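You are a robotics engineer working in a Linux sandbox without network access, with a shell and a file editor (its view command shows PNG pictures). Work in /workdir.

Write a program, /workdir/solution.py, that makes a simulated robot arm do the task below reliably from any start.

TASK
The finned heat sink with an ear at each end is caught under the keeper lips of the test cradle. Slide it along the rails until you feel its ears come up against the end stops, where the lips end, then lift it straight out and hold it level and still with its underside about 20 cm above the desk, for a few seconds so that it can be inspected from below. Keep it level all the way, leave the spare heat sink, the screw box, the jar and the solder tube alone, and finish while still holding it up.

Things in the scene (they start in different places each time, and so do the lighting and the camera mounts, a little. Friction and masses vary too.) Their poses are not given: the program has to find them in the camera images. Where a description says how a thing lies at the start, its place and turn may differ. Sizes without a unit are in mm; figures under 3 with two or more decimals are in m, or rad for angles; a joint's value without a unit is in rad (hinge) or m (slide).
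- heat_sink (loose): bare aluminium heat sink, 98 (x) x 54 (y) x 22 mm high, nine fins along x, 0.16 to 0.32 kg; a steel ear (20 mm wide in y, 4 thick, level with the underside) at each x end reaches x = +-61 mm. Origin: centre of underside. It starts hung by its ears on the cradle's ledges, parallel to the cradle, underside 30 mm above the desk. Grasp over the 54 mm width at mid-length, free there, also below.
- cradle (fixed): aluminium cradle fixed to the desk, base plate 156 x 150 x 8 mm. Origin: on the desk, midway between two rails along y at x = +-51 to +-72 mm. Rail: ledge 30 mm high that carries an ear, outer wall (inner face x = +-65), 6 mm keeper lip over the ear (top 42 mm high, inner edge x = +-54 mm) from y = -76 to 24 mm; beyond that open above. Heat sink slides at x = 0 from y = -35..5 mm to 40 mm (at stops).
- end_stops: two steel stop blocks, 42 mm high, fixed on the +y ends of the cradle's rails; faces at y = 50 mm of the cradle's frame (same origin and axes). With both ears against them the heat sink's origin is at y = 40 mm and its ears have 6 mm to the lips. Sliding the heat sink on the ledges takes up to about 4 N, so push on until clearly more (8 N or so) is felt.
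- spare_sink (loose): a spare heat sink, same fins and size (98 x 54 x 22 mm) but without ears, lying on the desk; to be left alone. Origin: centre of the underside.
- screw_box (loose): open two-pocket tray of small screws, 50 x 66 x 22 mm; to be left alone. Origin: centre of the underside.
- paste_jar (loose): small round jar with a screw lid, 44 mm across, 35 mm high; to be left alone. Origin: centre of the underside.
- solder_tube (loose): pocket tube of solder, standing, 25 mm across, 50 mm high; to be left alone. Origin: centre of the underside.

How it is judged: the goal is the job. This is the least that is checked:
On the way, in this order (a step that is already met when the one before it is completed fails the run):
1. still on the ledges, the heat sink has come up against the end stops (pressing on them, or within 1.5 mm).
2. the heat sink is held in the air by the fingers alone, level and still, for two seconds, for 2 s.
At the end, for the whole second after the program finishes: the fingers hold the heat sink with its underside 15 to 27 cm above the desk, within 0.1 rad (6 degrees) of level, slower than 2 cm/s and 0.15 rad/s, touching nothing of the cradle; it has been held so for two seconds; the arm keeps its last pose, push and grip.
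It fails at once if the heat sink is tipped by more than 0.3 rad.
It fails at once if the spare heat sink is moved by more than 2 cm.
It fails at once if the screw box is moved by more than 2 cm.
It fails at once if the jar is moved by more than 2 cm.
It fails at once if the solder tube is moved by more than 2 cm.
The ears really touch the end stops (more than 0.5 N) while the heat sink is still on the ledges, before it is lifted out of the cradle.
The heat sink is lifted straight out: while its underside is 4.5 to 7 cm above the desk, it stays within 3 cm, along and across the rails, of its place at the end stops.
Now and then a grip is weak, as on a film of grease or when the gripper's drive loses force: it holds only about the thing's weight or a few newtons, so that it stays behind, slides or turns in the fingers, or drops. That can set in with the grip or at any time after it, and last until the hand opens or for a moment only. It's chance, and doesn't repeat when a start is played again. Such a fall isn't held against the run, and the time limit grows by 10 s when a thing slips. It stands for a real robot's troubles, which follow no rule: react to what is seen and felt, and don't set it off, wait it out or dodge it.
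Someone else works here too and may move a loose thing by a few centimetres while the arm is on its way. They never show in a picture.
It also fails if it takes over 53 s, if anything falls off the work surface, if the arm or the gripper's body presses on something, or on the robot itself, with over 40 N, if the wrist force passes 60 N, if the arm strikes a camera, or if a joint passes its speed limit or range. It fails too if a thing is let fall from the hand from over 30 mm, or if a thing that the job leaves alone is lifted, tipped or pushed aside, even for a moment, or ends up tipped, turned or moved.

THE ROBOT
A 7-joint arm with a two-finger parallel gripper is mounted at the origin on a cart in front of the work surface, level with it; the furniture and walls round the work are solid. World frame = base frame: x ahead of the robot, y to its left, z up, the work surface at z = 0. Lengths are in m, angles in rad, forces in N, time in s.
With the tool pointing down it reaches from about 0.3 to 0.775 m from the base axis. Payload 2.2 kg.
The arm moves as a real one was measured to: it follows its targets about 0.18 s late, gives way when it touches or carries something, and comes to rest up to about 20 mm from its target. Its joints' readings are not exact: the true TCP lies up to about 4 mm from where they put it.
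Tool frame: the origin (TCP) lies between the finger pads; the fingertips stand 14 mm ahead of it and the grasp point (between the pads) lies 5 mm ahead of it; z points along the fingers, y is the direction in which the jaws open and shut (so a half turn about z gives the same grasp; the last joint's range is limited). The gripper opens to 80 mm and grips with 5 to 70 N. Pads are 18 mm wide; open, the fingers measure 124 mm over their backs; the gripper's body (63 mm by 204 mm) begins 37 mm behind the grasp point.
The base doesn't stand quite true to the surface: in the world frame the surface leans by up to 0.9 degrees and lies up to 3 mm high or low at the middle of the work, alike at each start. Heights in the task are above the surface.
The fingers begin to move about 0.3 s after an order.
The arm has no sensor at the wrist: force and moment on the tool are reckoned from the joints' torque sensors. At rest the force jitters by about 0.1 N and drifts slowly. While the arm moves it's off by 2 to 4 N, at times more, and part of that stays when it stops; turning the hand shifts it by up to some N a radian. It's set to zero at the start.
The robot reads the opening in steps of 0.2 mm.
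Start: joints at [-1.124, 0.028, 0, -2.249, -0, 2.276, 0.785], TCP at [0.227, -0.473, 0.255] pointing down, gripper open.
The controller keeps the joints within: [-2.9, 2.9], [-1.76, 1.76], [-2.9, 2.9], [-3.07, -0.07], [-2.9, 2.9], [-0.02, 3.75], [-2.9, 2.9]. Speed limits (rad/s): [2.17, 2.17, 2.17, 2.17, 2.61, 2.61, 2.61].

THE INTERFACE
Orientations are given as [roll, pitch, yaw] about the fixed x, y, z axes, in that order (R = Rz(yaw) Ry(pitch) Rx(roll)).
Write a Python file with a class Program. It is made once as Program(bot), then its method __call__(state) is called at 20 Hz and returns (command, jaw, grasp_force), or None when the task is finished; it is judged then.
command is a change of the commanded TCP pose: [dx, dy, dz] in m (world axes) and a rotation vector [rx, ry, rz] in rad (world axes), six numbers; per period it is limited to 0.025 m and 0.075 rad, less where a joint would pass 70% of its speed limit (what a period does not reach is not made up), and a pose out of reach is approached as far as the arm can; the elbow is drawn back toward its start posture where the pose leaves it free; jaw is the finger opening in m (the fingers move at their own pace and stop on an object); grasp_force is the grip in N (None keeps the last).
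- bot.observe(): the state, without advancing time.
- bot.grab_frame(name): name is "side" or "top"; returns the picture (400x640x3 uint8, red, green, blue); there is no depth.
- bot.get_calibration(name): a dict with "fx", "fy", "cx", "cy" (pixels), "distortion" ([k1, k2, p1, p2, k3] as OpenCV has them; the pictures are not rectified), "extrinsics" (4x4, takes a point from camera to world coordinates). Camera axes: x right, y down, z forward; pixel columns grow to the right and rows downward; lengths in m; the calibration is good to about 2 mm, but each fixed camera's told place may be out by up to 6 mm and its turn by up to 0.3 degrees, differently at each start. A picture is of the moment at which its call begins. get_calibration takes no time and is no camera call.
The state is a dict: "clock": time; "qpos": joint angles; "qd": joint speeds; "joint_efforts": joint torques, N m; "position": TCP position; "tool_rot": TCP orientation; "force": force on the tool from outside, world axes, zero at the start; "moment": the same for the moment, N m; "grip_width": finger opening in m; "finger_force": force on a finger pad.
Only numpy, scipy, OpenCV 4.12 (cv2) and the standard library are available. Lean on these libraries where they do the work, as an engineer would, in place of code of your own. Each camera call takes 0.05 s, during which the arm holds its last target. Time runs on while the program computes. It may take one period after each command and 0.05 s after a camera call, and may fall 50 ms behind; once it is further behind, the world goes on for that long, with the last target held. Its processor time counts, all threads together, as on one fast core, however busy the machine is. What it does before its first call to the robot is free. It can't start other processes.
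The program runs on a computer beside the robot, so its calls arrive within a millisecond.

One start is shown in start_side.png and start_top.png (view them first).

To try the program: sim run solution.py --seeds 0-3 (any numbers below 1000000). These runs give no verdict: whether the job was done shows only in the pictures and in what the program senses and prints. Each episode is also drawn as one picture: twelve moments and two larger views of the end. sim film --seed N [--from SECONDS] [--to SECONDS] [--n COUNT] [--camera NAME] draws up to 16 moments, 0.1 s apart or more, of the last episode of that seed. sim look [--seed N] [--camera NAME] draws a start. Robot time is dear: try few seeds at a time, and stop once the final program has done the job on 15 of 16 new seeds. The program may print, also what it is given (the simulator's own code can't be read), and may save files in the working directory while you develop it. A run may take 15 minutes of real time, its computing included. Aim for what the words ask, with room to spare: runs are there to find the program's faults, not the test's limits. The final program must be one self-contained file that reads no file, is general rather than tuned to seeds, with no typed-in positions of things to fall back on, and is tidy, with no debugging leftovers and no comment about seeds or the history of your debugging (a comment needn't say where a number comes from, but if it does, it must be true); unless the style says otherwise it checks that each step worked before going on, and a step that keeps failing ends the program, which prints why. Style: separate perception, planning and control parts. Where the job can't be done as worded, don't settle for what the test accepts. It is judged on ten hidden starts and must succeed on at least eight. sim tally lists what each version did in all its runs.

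View /workdir/start_side.png

View /workdir/start_top.png

```bash
cd /workdir; ls -la; sim --help; sim run --help; sim look --help; sim film --help; nproc; python3 -c "import cv2,scipy,numpy;print(cv2.__version__,scipy.__version__,numpy.__version__)"
```

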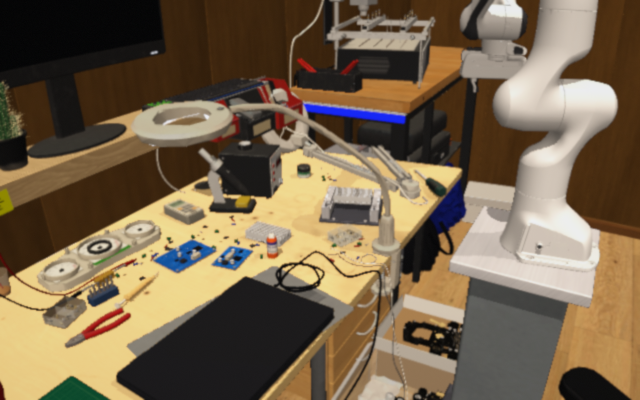

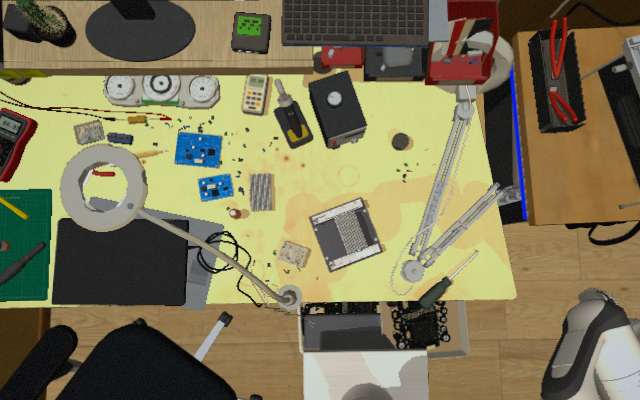

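```text
total 764
drwxr-xr-x  3 agent agent   4096 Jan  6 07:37 .
drwxr-xr-x 23 root  root    4096 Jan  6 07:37 ..
drwxr-xr-x  2 agent agent   4096 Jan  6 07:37 pics
-rw-r--r--  1 agent agent 324440 Jan  1  1970 start_side.png
-rw-r--r--  1 agent agent 441183 Jan  1  1970 start_top.png
usage: sim [-h] {run,look,film,tally} ...

positional arguments:
  {run,look,film,tally}

options:
  -h, --help            show this help message and exit
usage: sim run [-h] [--seeds SEEDS] [--film] program

positional arguments:
  program

options:
  -h, --help     show this help message and exit
  --seeds SEEDS
  --film
usage: sim look [-h] [--seed SEED] [--camera CAMERA]

options:
  -h, --help       show this help message and exit
  --seed SEED
  --camera CAMERA
usage: sim film [-h] [--seed SEED] [--from START] [--to STOP] [--n N]
                [--camera CAMERA]

options:
  -h, --help       show this help message and exit
  --seed SEED
  --from START
  --to STOP
  --n N
  --camera CAMERA
4
4.12.0 1.16.1 2.3.5
```

```bash
cd /workdir; mkdir -p data; cat > grab.py <<'E'
import numpy as np, cv2, os, pickle, time
class Program:
    def __init__(s,bot):
        s.bot=bot
    def __call__(s,st):
        d={'st':st}
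        for n in ('top','side'):
            d[n]=[s.bot.grab_frame(n) for _ in range(3)]
            d['c'+n]=s.bot.get_calibration(n)
        k=len(os.listdir('data'))
        pickle.dump(d,open(f'data/{k}.pkl','wb'))
        print(k,st,d['ctop'],d['cside'])
        return None
E
time sim run grab.py --seeds 0-1; ls data pics; sim tally
```

```bash
cd /workdir; time sim look --seed 2 --camera top; sim look --seed 2; ls pics
```

```text
seed 0: ran (1.6 s)
  peaks (forces smoothed over 0.04 s; joint_speed as a share of its limit): {'wrist_N': 0.06, 'joint_speed': 0.0}
  printed:
    1 {'clock': 0.0, 'qpos': array([-1.12410214e+00,  2.77638179e-02,  1.04113844e-04, -2.25245678e+00,
           -6.78599914e-08,  2.27658837e+00,  7.85403905e-01]), 'qd': array([-0.0023969 , -0.00132576, -0.00204339, -0.0004952 ,  0.00086446,
            0.00379239,  0.00064533]), 'joint_efforts': array([-1.81058396e-02, -2.95652234e+01,  1.06905116e-02,  2.14208850e+01,
            4.74126211e-01,  2.42542581e+00,  2.98592356e-02]), 'position': array([ 0.22623242, -0.47219028,  0.25312905]), 'tool_rot': array([-3.14158984,  0.00363223, -1.12400491]), 'force': array([0., 0., 0.]), 'moment': array([-0.00243106, -0.0015725 , -0.00365671]), 'finger_force': 0.0, 'grip_width': 0.08058499999999999} {'fx': 515.5849839257452, 'fy': 515.5849839257452, 'cx': 326.9349699856524, 'cy': 193.28019700138157, 'distortion': array([0.02937473, 0.        , 0.        , 0.        , 0.        ]), 'extrinsics': array([[ 0.00264906, -0.99368713,  0.11215552,  0.40871118],
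           [-0.99997822, -0.00331036, -0.00571044,  0.11521779],
           [ 0.00604567, -0.11213795, -0.99367426,  1.3579076 ],
           [ 0.        ,  0.        ,  0.        ,  1.        ]])} {'fx': 499.4466331704013, 'fy': 499.4466331704013, 'cx': 312.3939162858887, 'cy': 195.87621188069213, 'distortion': array([-0.11426332,  0.        ,  0.        ,  0.        ,  0.        ]), 'extrinsics': array([[-0.86359004, -0.18456558,  0.46919908, -0.08947023],
           [-0.50398167,  0.34303724, -0.79267139,  1.13685309],
           [-0.0146529 , -0.92101086, -0.38926121,  0.56861909],
           [ 0.        ,  0.        ,  0.        ,  1.        ]])}
seed 1: ran (1.6 s)
  peaks (forces smoothed over 0.04 s; joint_speed as a share of its limit): {'wrist_N': 0.06, 'joint_speed': 0.0}
  printed:
    0 {'clock': 0.0, 'qpos': array([-1.12409959e+00,  2.77661598e-02,  1.00550113e-04, -2.25245932e+00,
            6.54008884e-07,  2.27659513e+00,  7.85398854e-01]), 'qd': array([-0.00205118, -0.00044774,  0.00246723,  0.00155007,  0.00116123,
            0.00199782,  0.00132267]), 'joint_efforts': array([-1.75486316e-02, -2.95610772e+01,  1.26837202e-02,  2.14258206e+01,
            4.77819554e-01,  2.42701823e+00,  2.97943179e-02]), 'position': array([ 0.22623209, -0.47219066,  0.25312732]), 'tool_rot': array([-3.14158937,  0.00363035, -1.12400134]), 'force': array([0., 0., 0.]), 'moment': array([ 0.00360847, -0.00825602,  0.00244263]), 'finger_force': 0.0, 'grip_width': 0.08058499999999999} {'fx': 515.5849839257452, 'fy': 515.5849839257452, 'cx': 326.9349699856524, 'cy': 193.28019700138157, 'distortion': array([0.02937473, 0.        , 0.        , 0.        , 0.        ]), 'extrinsics': array([[-0.0192722 , -0.99596429,  0.08765678,  0.40849965],
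           [-0.99977288,  0.01839939, -0.01075424,  0.10450844],
           [ 0.00909801, -0.08784413, -0.99609268,  1.35346823],
           [ 0.        ,  0.        ,  0.        ,  1.        ]])} {'fx': 499.4466331704013, 'fy': 499.4466331704013, 'cx': 312.3939162858887, 'cy': 195.87621188069213, 'distortion': array([-0.11426332,  0.        ,  0.        ,  0.        ,  0.        ]), 'extrinsics': array([[-0.87225987, -0.19405003,  0.44889564, -0.07195165],
           [-0.48898543,  0.3601095 , -0.79449003,  1.1419423 ],
           [-0.00748077, -0.9125052 , -0.4089967 ,  0.59184863],
           [ 0.        ,  0.        ,  0.        ,  1.        ]])}
2 run
data:
0.pkl
1.pkl

pics:
version 1, grab.py: 2 runs, on seeds 0-1; peak wrist force 0 N, highest fall 0 mm, largest shift of a thing to be left alone 0 mm
The program as it stands hasn't run.

real	0m11.507s
user	0m0.035s
sys	0m0.012s
```

```text
picture: /workdir/pics/look_1.png
picture: /workdir/pics/look_2.png
look_1.png
look_2.png

real	0m3.862s
user	0m0.029s
sys	0m0.017s
```

```bash
cd /workdir; sed -i "s/k=len(os.listdir('data'))/k='%.5f'%d['ctop']['extrinsics'][0,3]/; s/print(k,st.*/print(k)/" grab.py; sim run grab.py --seeds 2-11 | grep -v peaks; mv data/1.pkl data/s0.pkl; mv data/0.pkl data/s1.pkl; ls data
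```

View /workdir/pics/look_1.png

```text
seed 2: ran (1.6 s)
  printed:
    0.39469
seed 3: ran (1.6 s)
  printed:
    0.40996
seed 4: ran (1.6 s)
  printed:
    0.41070
seed 5: ran (1.6 s)
  printed:
    0.38504
seed 6: ran (1.6 s)
  printed:
    0.39281
seed 7: ran (1.6 s)
  printed:
    0.40983
seed 8: ran (1.6 s)
  printed:
    0.38393
seed 9: ran (1.6 s)
  printed:
    0.38264
seed 10: ran (1.6 s)
  printed:
    0.39764
seed 11: ran (1.6 s)
  printed:
    0.38603
10 run
0.38264.pkl
0.38393.pkl
0.38504.pkl
0.38603.pkl
0.39281.pkl
0.39469.pkl
0.39764.pkl
0.40983.pkl
0.40996.pkl
0.41070.pkl
s0.pkl
s1.pkl
```

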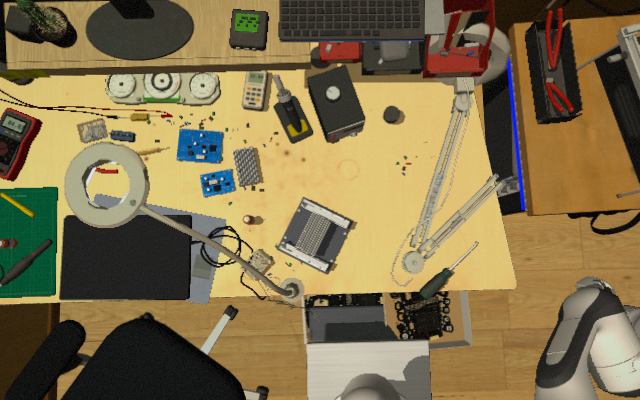

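```bash
cd /workdir/data; i=2; for k in 0.39469 0.40996 0.41070 0.38504 0.39281 0.40983 0.38393 0.38264 0.39764 0.38603; do mv $k.pkl s$i.pkl; i=$((i+1)); done; cd ..
cat > crops.py <<'E'
import pickle,cv2,numpy as np
T=[];S=[]
for i in range(12):
    d=pickle.load(open(f'data/s{i}.pkl','rb'))
    T.append(cv2.resize(d['top'][0][150:310,250:430,::-1],None,fx=2.5,fy=2.5,interpolation=cv2.INTER_CUBIC))
    S.append(cv2.resize(d['side'][0][140:270,260:440,::-1],None,fx=2.5,fy=2.5,interpolation=cv2.INTER_CUBIC))
    print(np.std(d['top'][0].astype(float)-d['top'][1]))
for n,L in(('t',T),('s',S)): cv2.imwrite(f'pics/{n}.png',np.vstack([np.hstack(L[i:i+4]) for i in(0,4,8)]))
E
python3 crops.py
```

View /workdir/pics/t.png

View /workdir/pics/s.png

```text
3.116814226370487
3.2795793396871296
3.1911473532777768
3.209525720619537
3.236571553187559
3.348780712401212
3.3095585742049773
3.4803805340170983
3.2150907322917686
3.3347285804128313
2.9847581056413306
3.2498944886779007
```

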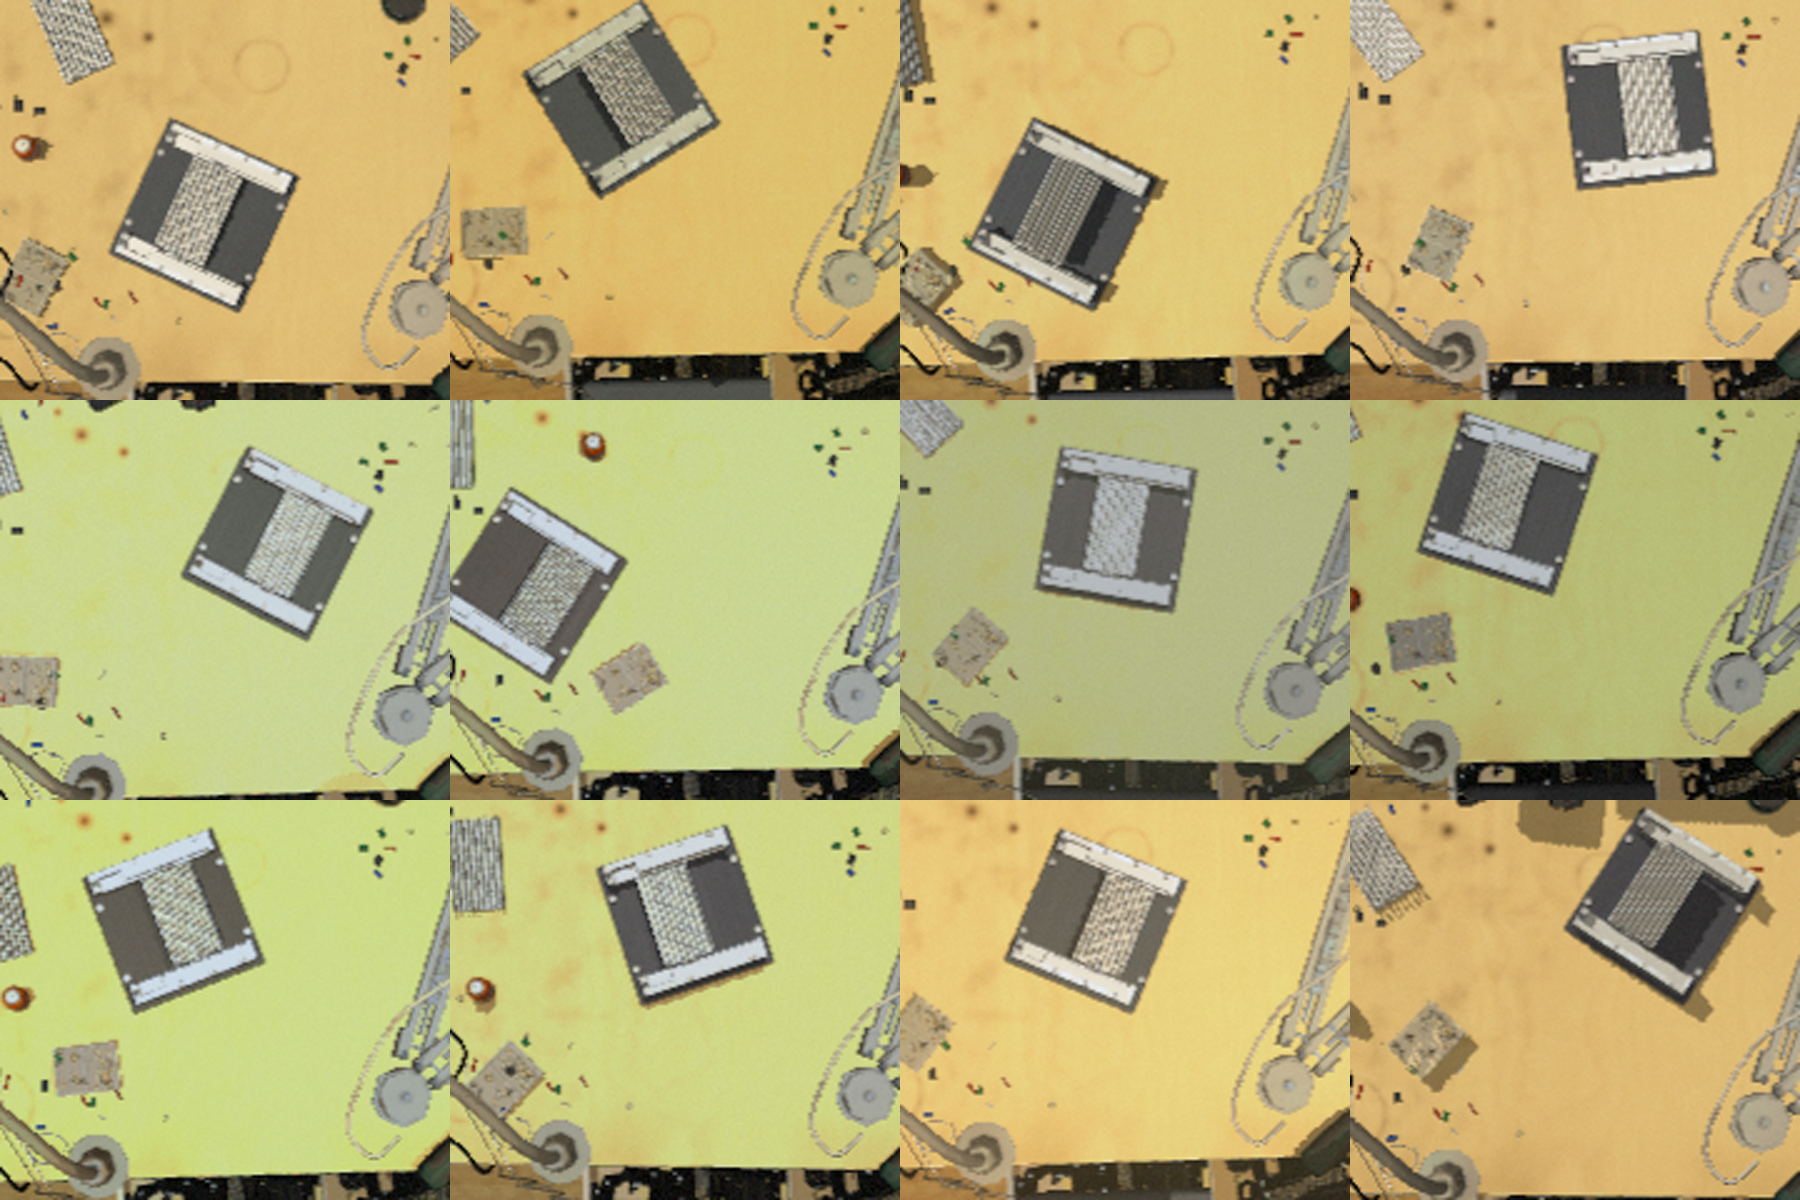

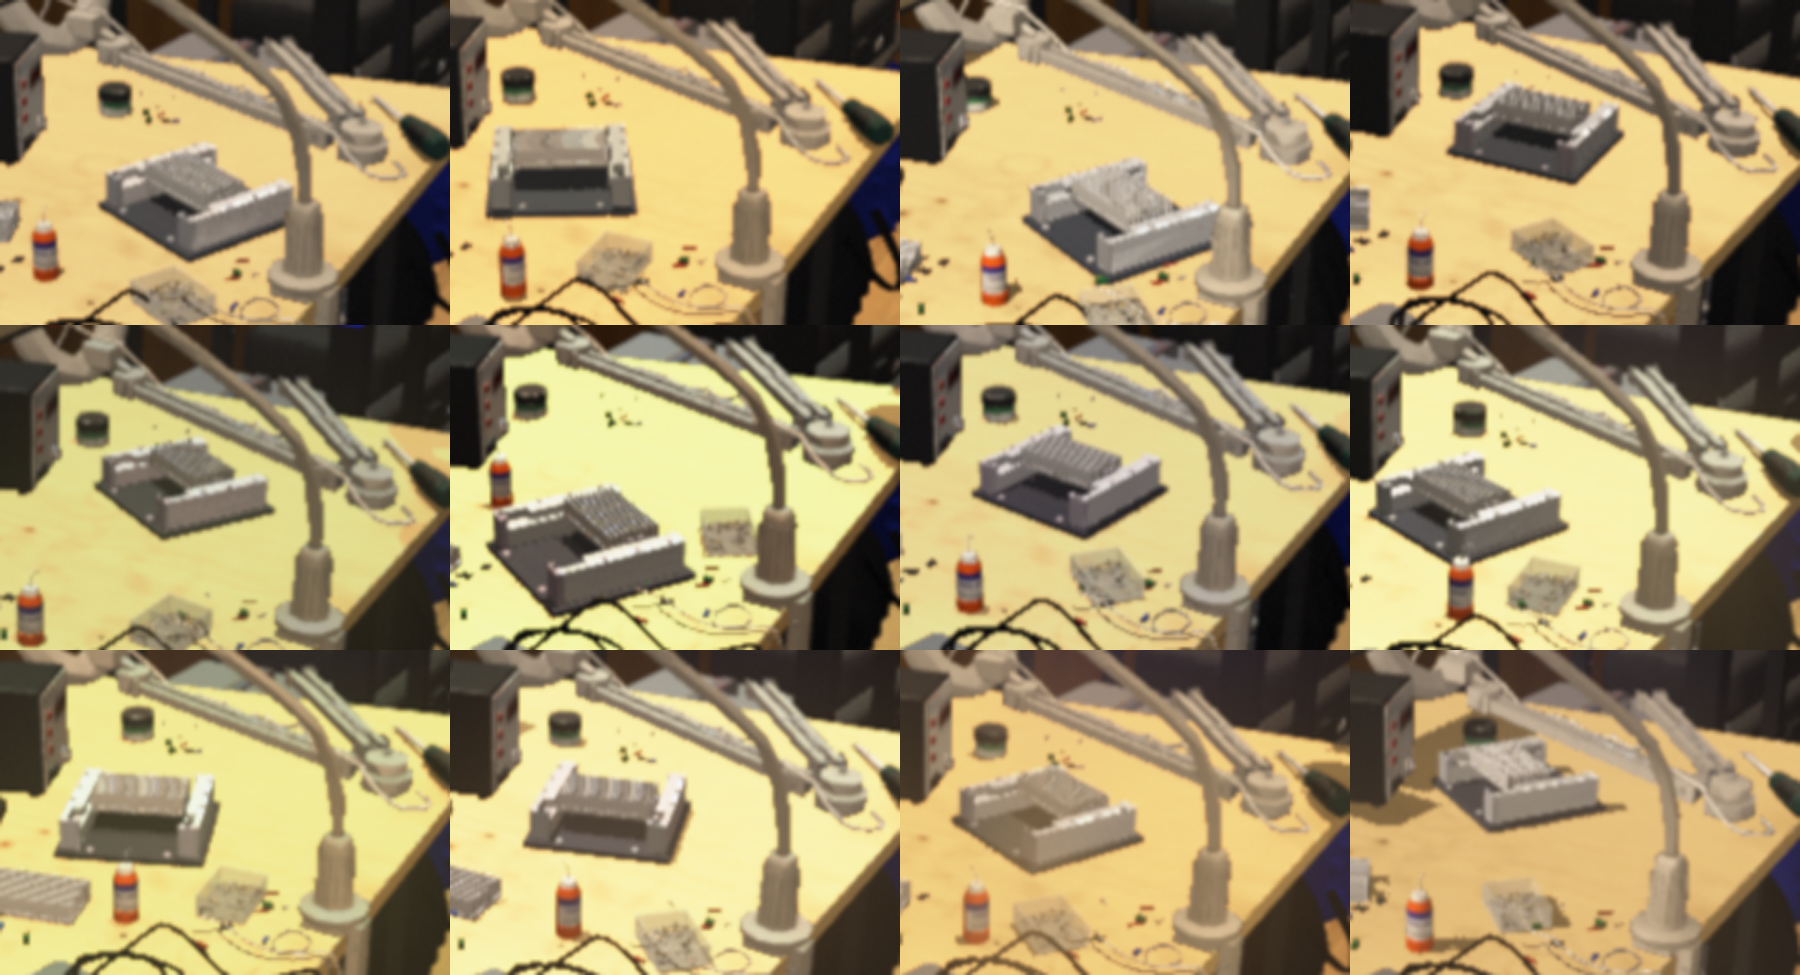

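```bash
cd /workdir; cat > p1.py <<'E'
import pickle,cv2,numpy as np,time
def proj(c,P):
    E=np.array(c['extrinsics']);q=(P-E[:3,3])@E[:3,:3];u=q[...,:2]/q[...,2:];r=(u*u).sum(-1,keepdims=True)
    return u*(1+c['distortion'][0]*r)*c['fx']+[c['cx'],c['cy']]
def rect(img,c,o,yaw,z,hx,hy,res):
    X,Y=np.meshgrid(np.arange(-hx,hx+1e-9,res),np.arange(-hy,hy+1e-9,res),indexing='ij')
    cs,sn=np.cos(yaw),np.sin(yaw)
    P=np.stack([o[0]+cs*X-sn*Y,o[1]+sn*X+cs*Y,z+0*X],-1)
    return cv2.remap(img,proj(c,P).astype(np.float32),None,cv2.INTER_CUBIC)
O=[]
for i in range(12):
    d=pickle.load(open(f'data/s{i}.pkl','rb'));img=np.mean(d['top'],0).astype(np.float32);c=d['ctop']
    g=rect(img,c,(.55,0.05),0,.025,.3,.4,.003)
    f=np.log(g+10); f=np.dstack([f.mean(2), 2*(f[...,1]-f[...,2])])
    best=(-1,)
    X,Y=np.meshgrid(np.arange(-40,41)*3.,np.arange(-40,41)*3.,indexing='ij')
    for a in np.radians(np.arange(-90,90,4)):
        x=np.cos(a)*X+np.sin(a)*Y;y=-np.sin(a)*X+np.cos(a)*Y
        t=np.zeros((81,81,2),np.float32);pl=(abs(x)<78)&(abs(y)<75);t[pl]=(-1,-.7);t[pl&(abs(x)>51)&(abs(x)<72)]=(0,-.7);t[(abs(x)<49)&(abs(y+15)<27)]=(-.3,-.7)
        r=cv2.matchTemplate(f.astype(np.float32),t,cv2.TM_CCOEFF_NORMED);_,m,_,l=cv2.minMaxLoc(r)
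        if m>best[0]:best=(m,a,.25+.003*(l[1]+40),-.35+.003*(l[0]+40))
    print(i,np.round(best,3))
    O.append(rect(img,c,best[2:],best[1],.04,.1,.1,.00045)[::-1,::-1,::-1])
cv2.imwrite('pics/t.png',np.vstack([np.hstack(O[i:i+4]) for i in(0,4,8)]))
E
python3 p1.py
```

View /workdir/pics/t.png

```text
0 [ 0.    -1.571  0.37  -0.23 ]
1 [ 0.    -1.571  0.37  -0.23 ]
2 [ 0.    -1.571  0.37  -0.23 ]
3 [ 0.    -1.571  0.37  -0.23 ]
4 [ 0.    -1.571  0.37  -0.23 ]
5 [ 0.    -1.571  0.37  -0.23 ]
6 [ 0.817 -0.175  0.52   0.061]
7 [ 0.    -1.571  0.37  -0.23 ]
8 [ 0.    -1.571  0.37  -0.23 ]
9 [ 0.    -1.571  0.37  -0.23 ]
10 [ 0.86  -0.454  0.532  0.07 ]
11 [ 0.668 -0.593  0.565 -0.029]
/workdir/p1.py:14: RuntimeWarning: invalid value encountered in log
  f=np.log(g+10); f=np.dstack([f.mean(2), 2*(f[...,1]-f[...,2])])
[ WARN:0@3.396] global loadsave.cpp:1063 imwrite_ Unsupported depth image for selected encoder is fallbacked to CV_8U.
```

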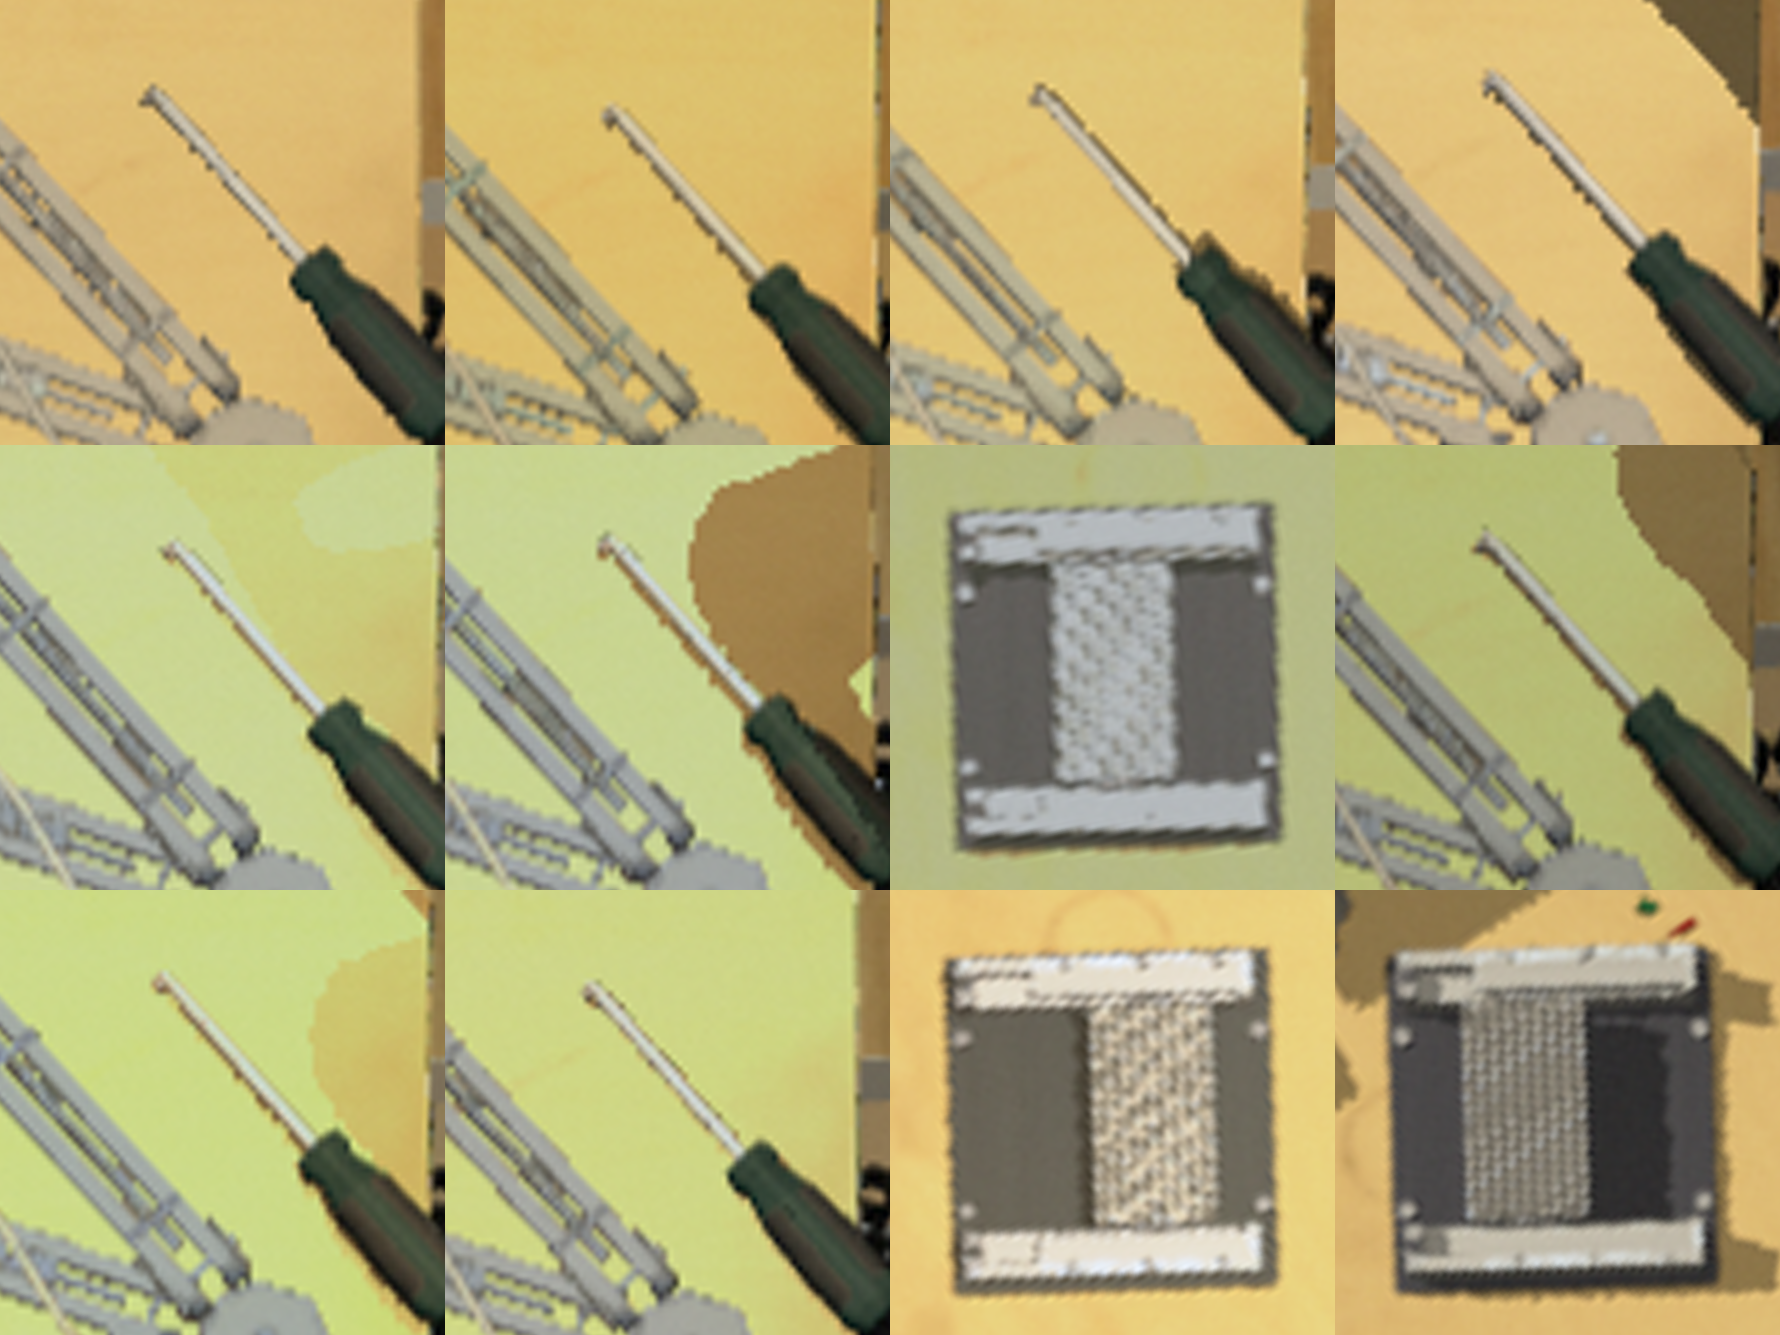

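```bash
cd /workdir; sed -i 's/np.log(g+10)/np.log(np.maximum(g,0)+10)/' p1.py; cat >> p1.py <<'E'
E
python3 p1.py 2>/dev/null; cat > z.py <<'E'
import pickle,cv2,numpy as np
O=[]
for i,(x,y) in ((0,(295,185)),(5,(272,192)),(9,(265,178)),(11,(290,160))):
    d=pickle.load(open(f'data/s{i}.pkl','rb'));img=np.mean(d['side'],0).astype(np.uint8)
    O.append(cv2.resize(img[y:y+65,x:x+95,::-1],None,fx=9,fy=9,interpolation=cv2.INTER_CUBIC))
cv2.imwrite('pics/s.png',np.vstack([np.hstack(O[:2]),np.hstack(O[2:])]))
E
python3 z.py
```

View /workdir/pics/t.png

View /workdir/pics/s.png

```text
0 [ 0.804 -0.454  0.451  0.097]
1 [0.869 0.524 0.538 0.115]
2 [ 0.791 -0.524  0.433  0.13 ]
3 [ 0.863  0.105  0.538 -0.005]
4 [ 0.854 -0.524  0.529  0.001]
5 [ 0.732 -0.593  0.469  0.208]
6 [ 0.817 -0.175  0.52   0.061]
7 [ 0.811 -0.314  0.544  0.109]
8 [0.837 0.314 0.544 0.106]
9 [0.801 0.314 0.547 0.07 ]
10 [ 0.86  -0.454  0.532  0.07 ]
11 [ 0.668 -0.593  0.565 -0.029]
```

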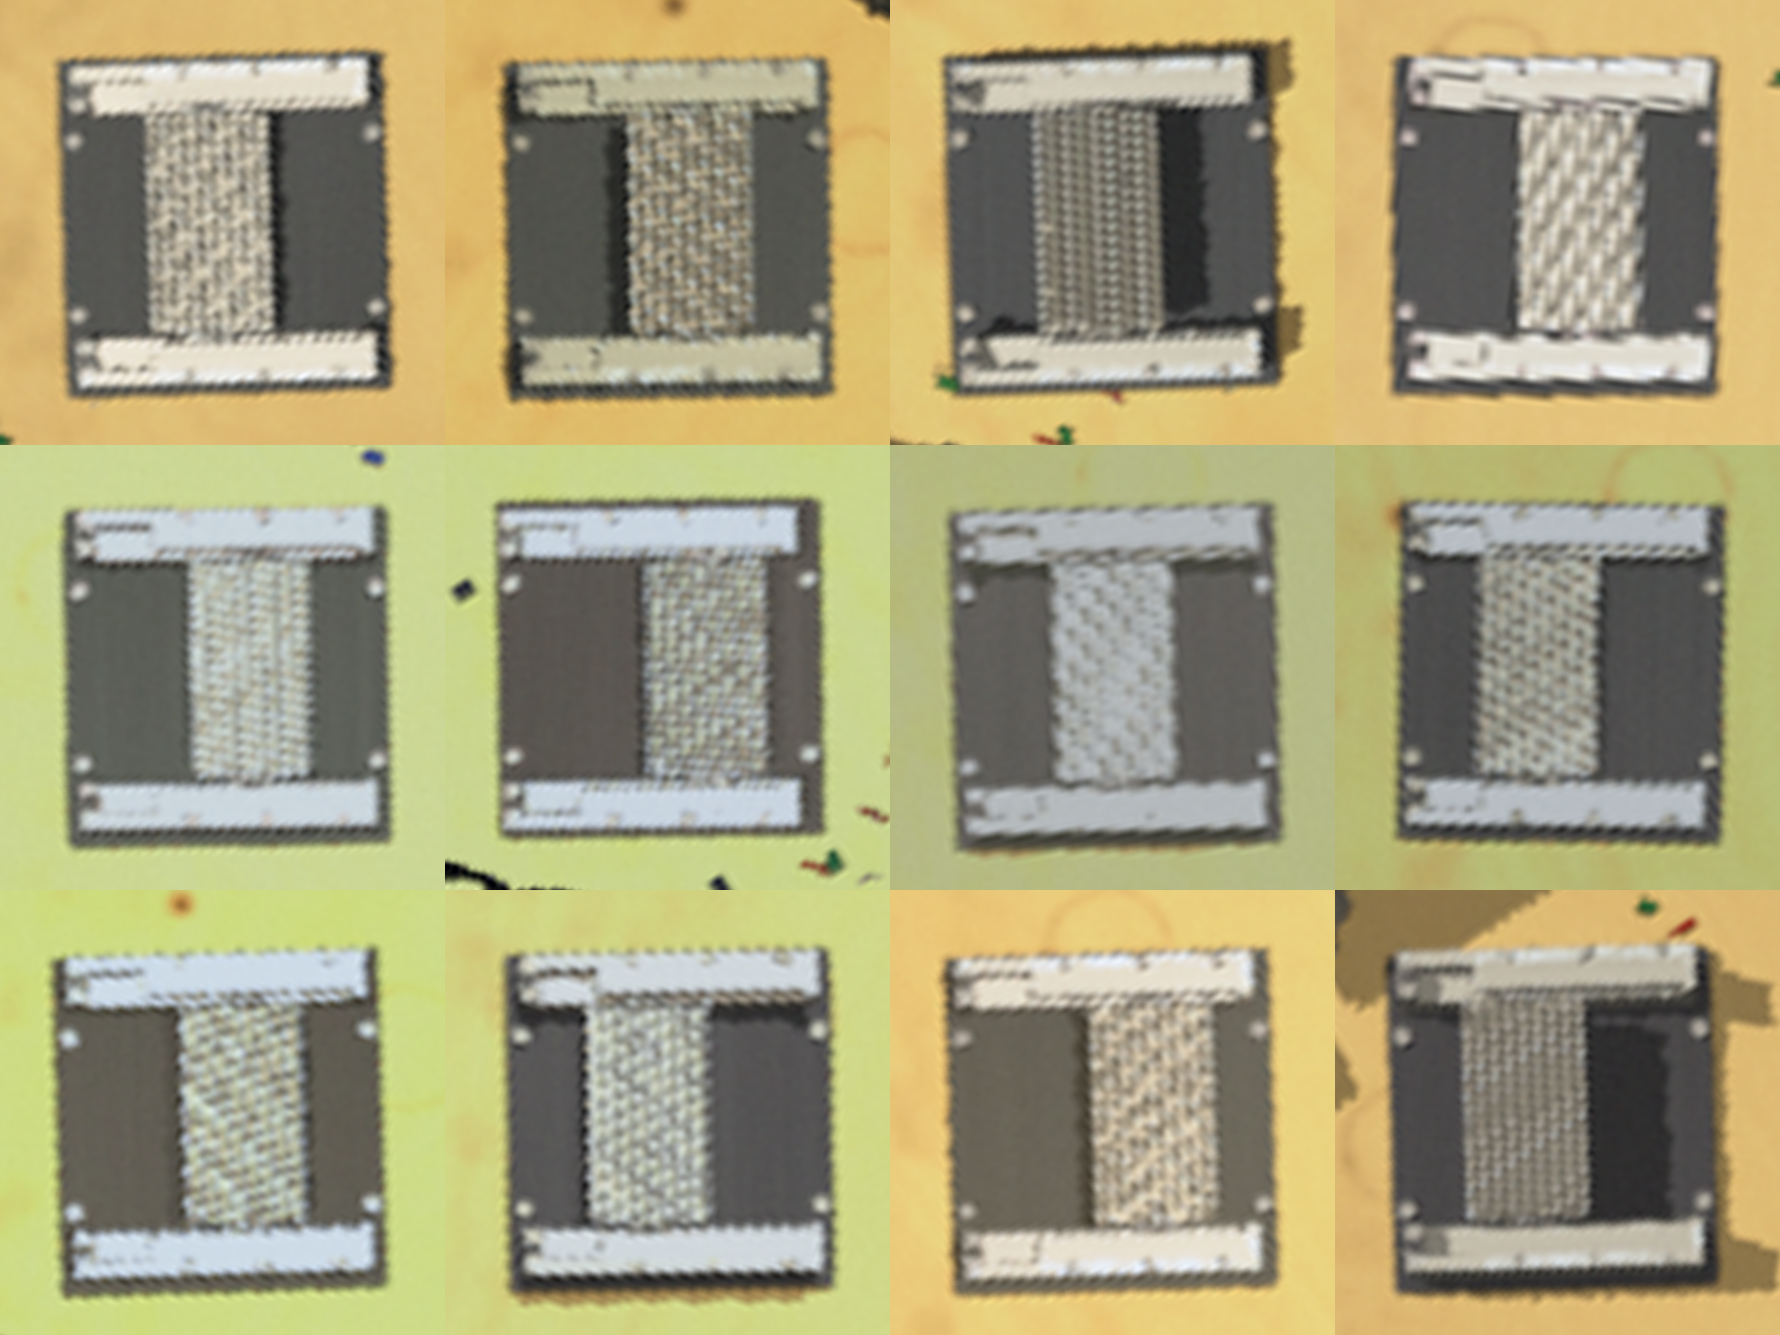

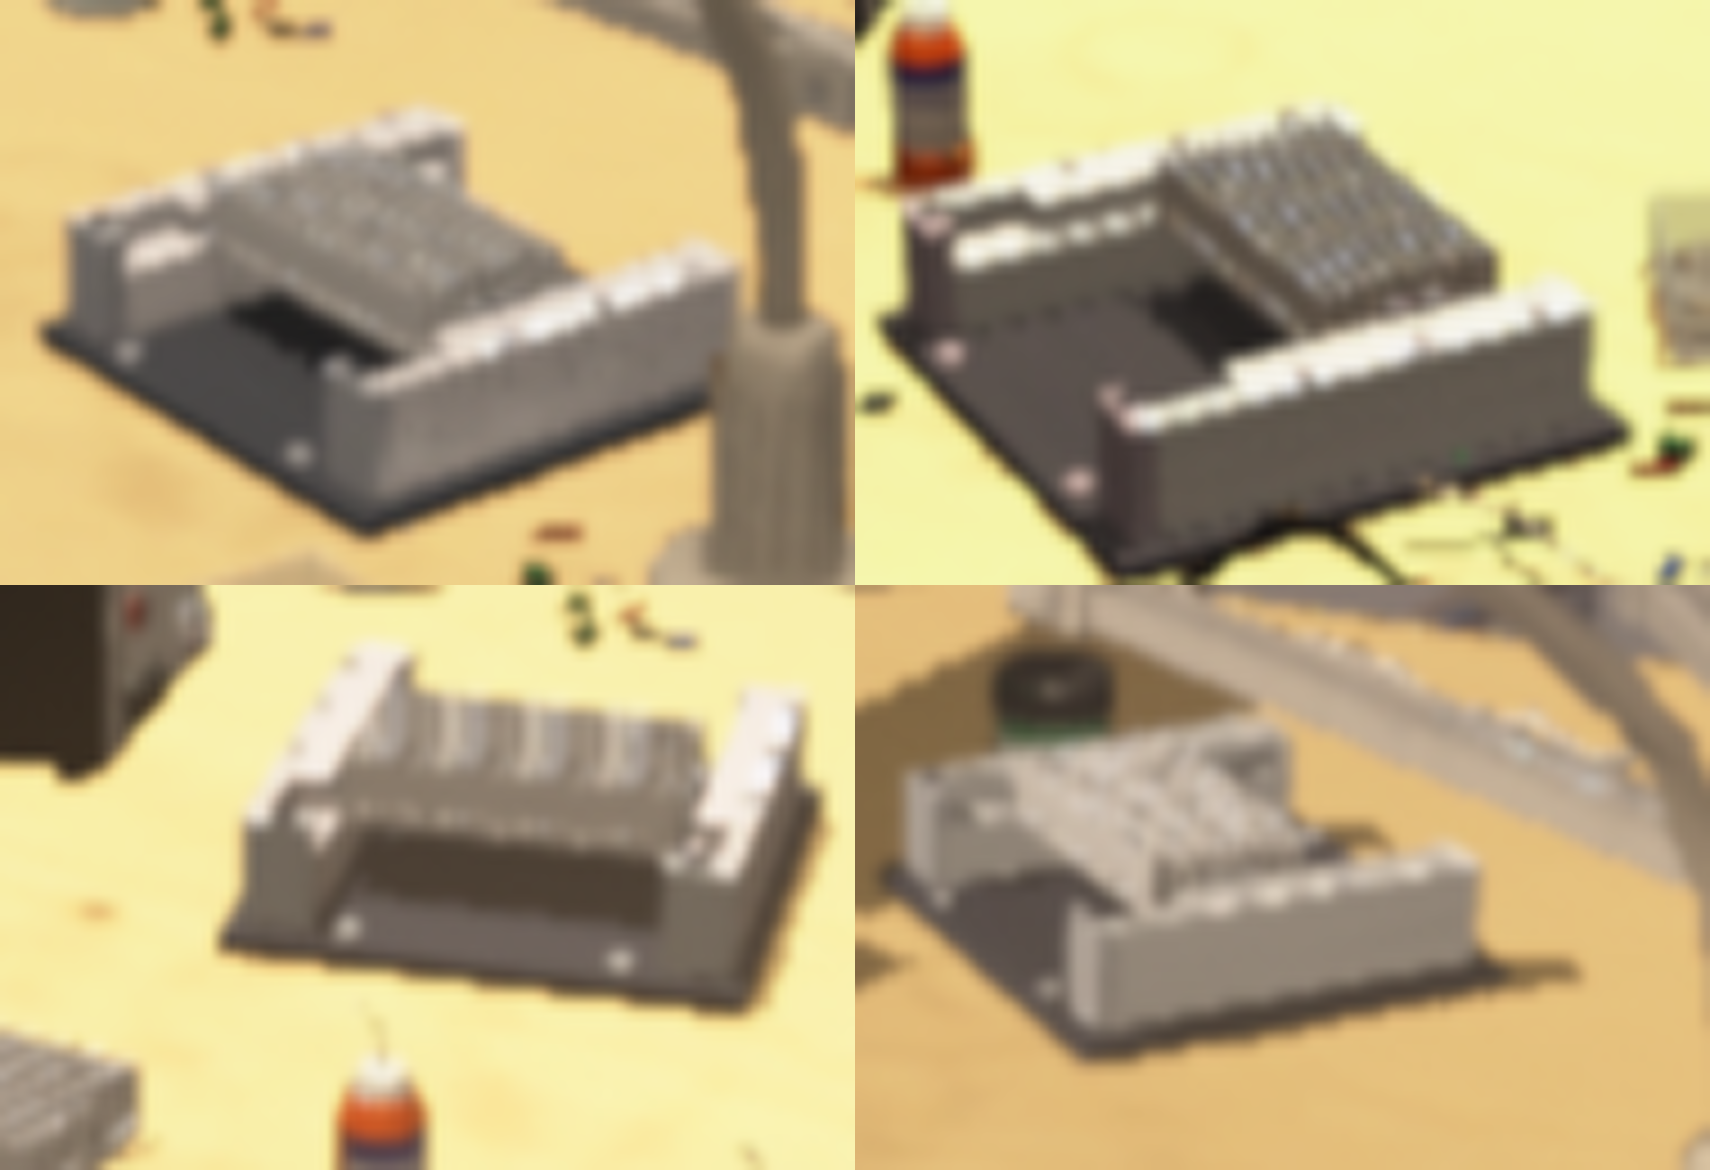

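```bash
cd /workdir; cat > per.py <<'E'
import cv2
import numpy as np
from scipy.spatial.transform import Rotation as Rot

MM = 1e-3
PLATE, RAIL, STOP, FINS, EAR, PALM, FINGER = range(7)

def box(x, y, z, material):
    return (np.array([min(x), y[0], z[0]], np.float32) * MM,
            np.array([max(x), y[1], z[1]], np.float32) * MM, material)

def cradle(py=-8, se=60, wall=36, sx=51):
    C = [box((-78, 78), (py-75, py+75), (0, 8), PLATE)]
    for s in (-1, 1):
        C += [box((51 * s, 72 * s), (-76, 50), (8, 30), RAIL),
           box((65 * s, 72 * s), (-76, 50), (30, wall), RAIL),
           box((54 * s, 72 * s), (-76, 24), (36, 42), RAIL),
           box((sx * s, 72 * s), (50, se), (8, 42), STOP)]
    return C
SINK = [box((-49, 49), (-27, 27), (0, 22), FINS), box((-61, 61), (-10, 10), (0, 4), EAR)]

def pose(xyz=(0, 0, 0), rotvec=(0, 0, 0)):
    T = np.eye(4)
    T[:3, :3] = cv2.Rodrigues(np.array(rotvec, float))[0]
    T[:3, 3] = xyz
    return T

def apply(T, p):
    return np.asarray(p) @ T[:3, :3].T + T[:3, 3]

class Camera:
    def __init__(self, c):
        self.K = np.array([[c["fx"], 0, c["cx"]], [0, c["fy"], c["cy"]], [0, 0, 1.0]])
        self.dist = np.asarray(c["distortion"], float)
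        self.T = np.array(c["extrinsics"], float)
    def project(self, p):
        q = apply(np.linalg.inv(self.T), np.reshape(p, (-1, 3)))
        return cv2.projectPoints(q, np.zeros(3), np.zeros(3), self.K, self.dist)[0].reshape(*np.shape(p)[:-1], 2)
    def rays(self, px):
        u = cv2.undistortPoints(px.reshape(-1, 1, 2), self.K, self.dist)[:, 0]
        return (self.T[:3, :3] @ np.vstack([u.T, np.ones(len(u))])).astype(np.float32)

def corners(T, boxes):
    lo = np.min([b[0] for b in boxes], 0); hi = np.max([b[1] for b in boxes], 0)
    return apply(T, np.array(np.meshgrid(*zip(lo, hi))).reshape(3, -1).T)

class View:
    def __init__(self, cam, img, pts, blur, margin=5):
        px = cam.project(pts)
        u0, v0 = np.maximum(px.min(0) - margin, 0).astype(int)
        u1, v1 = np.minimum(px.max(0) + margin + 1, img.shape[1::-1]).astype(int)
        self.sl = np.s_[v0:v1, u0:u1]; self.shape = (v1-v0, u1-u0)
        self.img = img[self.sl].reshape(-1, 3).astype(np.float32)
        g = np.meshgrid(np.arange(u0 - .25, u1 - .5, .5), np.arange(v0 - .25, v1 - .5, .5))
        self.rays = cam.rays(np.dstack(g)); self.eye = cam.T[:3, 3]; self.blur = blur
    def cast(self, bodies):
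        depth = np.full(self.rays.shape[1], np.inf, np.float32); label = np.zeros(len(depth), np.uint8)
        for T, boxes in bodies:
            o = apply(np.linalg.inv(T), self.eye).astype(np.float32)
            inv = 1 / (T[:3, :3].T.astype(np.float32) @ self.rays + 1e-9)
            for lo, hi, m in boxes:
                a, b = (lo - o)[:, None] * inv, (hi - o)[:, None] * inv
                near = np.minimum(a, b); t = near.max(0)
                hit = np.flatnonzero((t < np.maximum(a, b).min(0)) & (t < depth))
                depth[hit] = t[hit]; label[hit] = 1 + 3 * m + near[:, hit].argmax(0)
        return label.reshape(2 * self.shape[0], -1)
    def cover(self, bodies):
        lab = self.cast(bodies); h, w = self.shape
        out = np.zeros((22, h * w), np.float32)
        for k in np.flatnonzero(np.bincount(lab.ravel())):
            c = cv2.resize((lab == k).astype(np.float32), (w, h), interpolation=cv2.INTER_AREA)
            out[k] = cv2.GaussianBlur(c, (5, 5), self.blur).ravel()
        return out.T

def fit(view, scene, p, steps, iters=6, mask=None):
    p = np.array(p, float); w = None
    for it in range(iters):
        A = view.cover(scene(p))
        if w is None:
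            if mask is None:
                mask = cv2.dilate((A[:, 0] < .5).reshape(view.shape).astype(np.uint8), np.ones((7, 7))).ravel()
            w = mask.astype(np.float32)
        for _ in range(2):
            Aw = A * w[:, None]
            col = np.linalg.solve(Aw.T @ A + 1e-3 * np.eye(A.shape[1]), Aw.T @ view.img)
            r = view.img - A @ col; e = (r * r).mean(1) / 20**2; w = mask / (1 + e)
        J = []
        for d in np.diag(steps):
            j = (view.cover(scene(p + d)) - view.cover(scene(p - d))) @ col / 2
            Aw = A * w[:, None]
            J.append(j - A @ np.linalg.solve(Aw.T @ A + 1e-3 * np.eye(A.shape[1]), Aw.T @ j))
        J = np.array(J).reshape(len(p), -1); Jw = J * np.repeat(w, 3)
        dp = np.linalg.solve(Jw @ J.T + 1e-3*np.eye(len(p)), Jw @ r.ravel())
        p += np.clip(1.3*dp, -3, 3) * steps
    return p, np.log1p(e)[mask > 0].sum(), (A @ col).reshape(*view.shape, 3), mask
E
cat > p2.py <<'E'
from per import *
import pickle,time
co=[[-0.454,0.451,0.097],[0.524,0.538,0.115],[-0.524,0.433,0.13],[0.105,0.538,-0.005],[-0.524,0.529,0.001],[-0.593,0.469,0.208],[-0.175,0.52,0.061],[-0.314,0.544,0.109],[0.314,0.544,0.106],[0.314,0.547,0.07],[-0.454,0.532,0.07],[-0.593,0.565,-0.029]]
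O=[];np.set_printoptions(precision=1,suppress=True,linewidth=200)
for i in range(12):
    d=pickle.load(open(f'data/s{i}.pkl','rb'));a,x,y=co[i]
    p=[x-.008*np.sin(a),y+.008*np.cos(a),a,-.015,-8,60,36,51]
    def scene(p):
        T=pose((p[0],p[1],0),(0,0,p[2]));return [(T,cradle(*p[4:])),(T@pose((0,p[3],.03)),SINK)]
    row=[]
    for n,b in(('top',.6),('side',.9)):
        cam=Camera(d['c'+n]);v=View(cam,np.mean(d[n],0),corners(*scene(p)[0]),b)
        t=time.time();p,c,m,_=fit(v,scene,p,[.001,.001,.015,.002,1,1,1,1],12);p,c,m,_=fit(v,scene,p,[.001,.001,.015,.002,1,1,1,1],4)
        print(i,n,p*[1e3,1e3,57.3,1e3,1,1,1,1],round(c),round(time.time()-t,1))
        row+=[cv2.resize(k[...,::-1].astype(np.float32),(300,300),interpolation=cv2.INTER_NEAREST) for k in(v.img.reshape(m.shape),m)]
    if i in(0,1,5,11):O.append(np.hstack(row))
cv2.imwrite('pics/t.png',np.vstack(O).clip(0,255).astype(np.uint8))
E
OMP_NUM_THREADS=1 python3 p2.py
```

View /workdir/pics/t.png

```text
0 top [454.6 105.3 -24.3  -3.1 -10.3  57.5  41.   51.1] 1332 1.7
0 side [441.4 127.9 -24.1  -5.8 -16.3  52.4  41.8  48.6] 1060 1.2
1 top [533.9 121.   30.9 -14.6  -8.9  57.7  41.4  50.7] 1296 1.6
1 side [532.5 118.5  30.8 -24.7  -1.7  49.9  42.9  48.7] 1047 0.7
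2 top [439.  139.8 -28.2  -4.3 -10.5  57.8  41.4  51. ] 2134 1.5
2 side [437.1 155.8 -28.5  -9.9 -14.7  53.9  41.6  48.4] 1108 1.2
3 top [538.2   2.4   5.7 -15.4  -9.3  60.1  41.6  51.2] 1330 1.2
3 side [543.3   0.1   5.6 -20.5 -14.2  55.2  41.8  50.9] 594 0.8
4 top [532.    8.  -29.2 -19.2 -10.4  56.6  42.3  51.1] 839 1.6
4 side [534.4  18.3 -28.9 -19.3 -13.3  53.7  40.9  43.6] 514 1.0
5 top [478.  222.2 -33.3 -36.3 -10.3  56.7  41.1  50.4] 956 1.7
5 side [477.6 225.4 -33.3 -33.7 -12.5  55.9  41.4  51.6] 1482 1.3
6 top [519.3  69.9  -8.5  -9.5 -10.   58.2  41.7  51.1] 733 1.3
6 side [521.2  72.3  -9.  -10.6 -13.   56.   41.   51.1] 524 1.0
7 top [547.4 117.9 -18.8  -1.8 -10.4  57.1  40.   51. ] 917 1.5
7 side [548.  123.5 -19.1  -0.8 -13.9  55.1  41.3  51. ] 1121 1.1
8 top [539.6 114.9  19.7 -17.5  -9.9  58.1  42.1  51.2] 1068 1.5
8 side [539.3 110.3  20.1 -29.   -3.8  50.9  42.6  49.3] 768 0.9
9 top [544.1  75.5  19.    4.5  -9.   59.1  42.5  50.5] 1325 1.4
9 side [538.9  75.3  20.3 -13.3  28.4  73.8  40.7  51.2] 1515 0.9
10 top [535.2  80.6 -24.2 -30.1  -9.6  56.7  41.6  51. ] 1094 1.2
10 side [533.4  94.6 -24.1 -29.7 -13.   53.5  40.8  42.9] 463 0.9
11 top [572.5 -19.7 -32.4   3.3 -11.1  58.2  42.4  50.5] 1946 1.5
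11 side [595.6 -22.3 -32.3  -0.2 -12.5  56.4  40.4  48.6] 795 0.8
```

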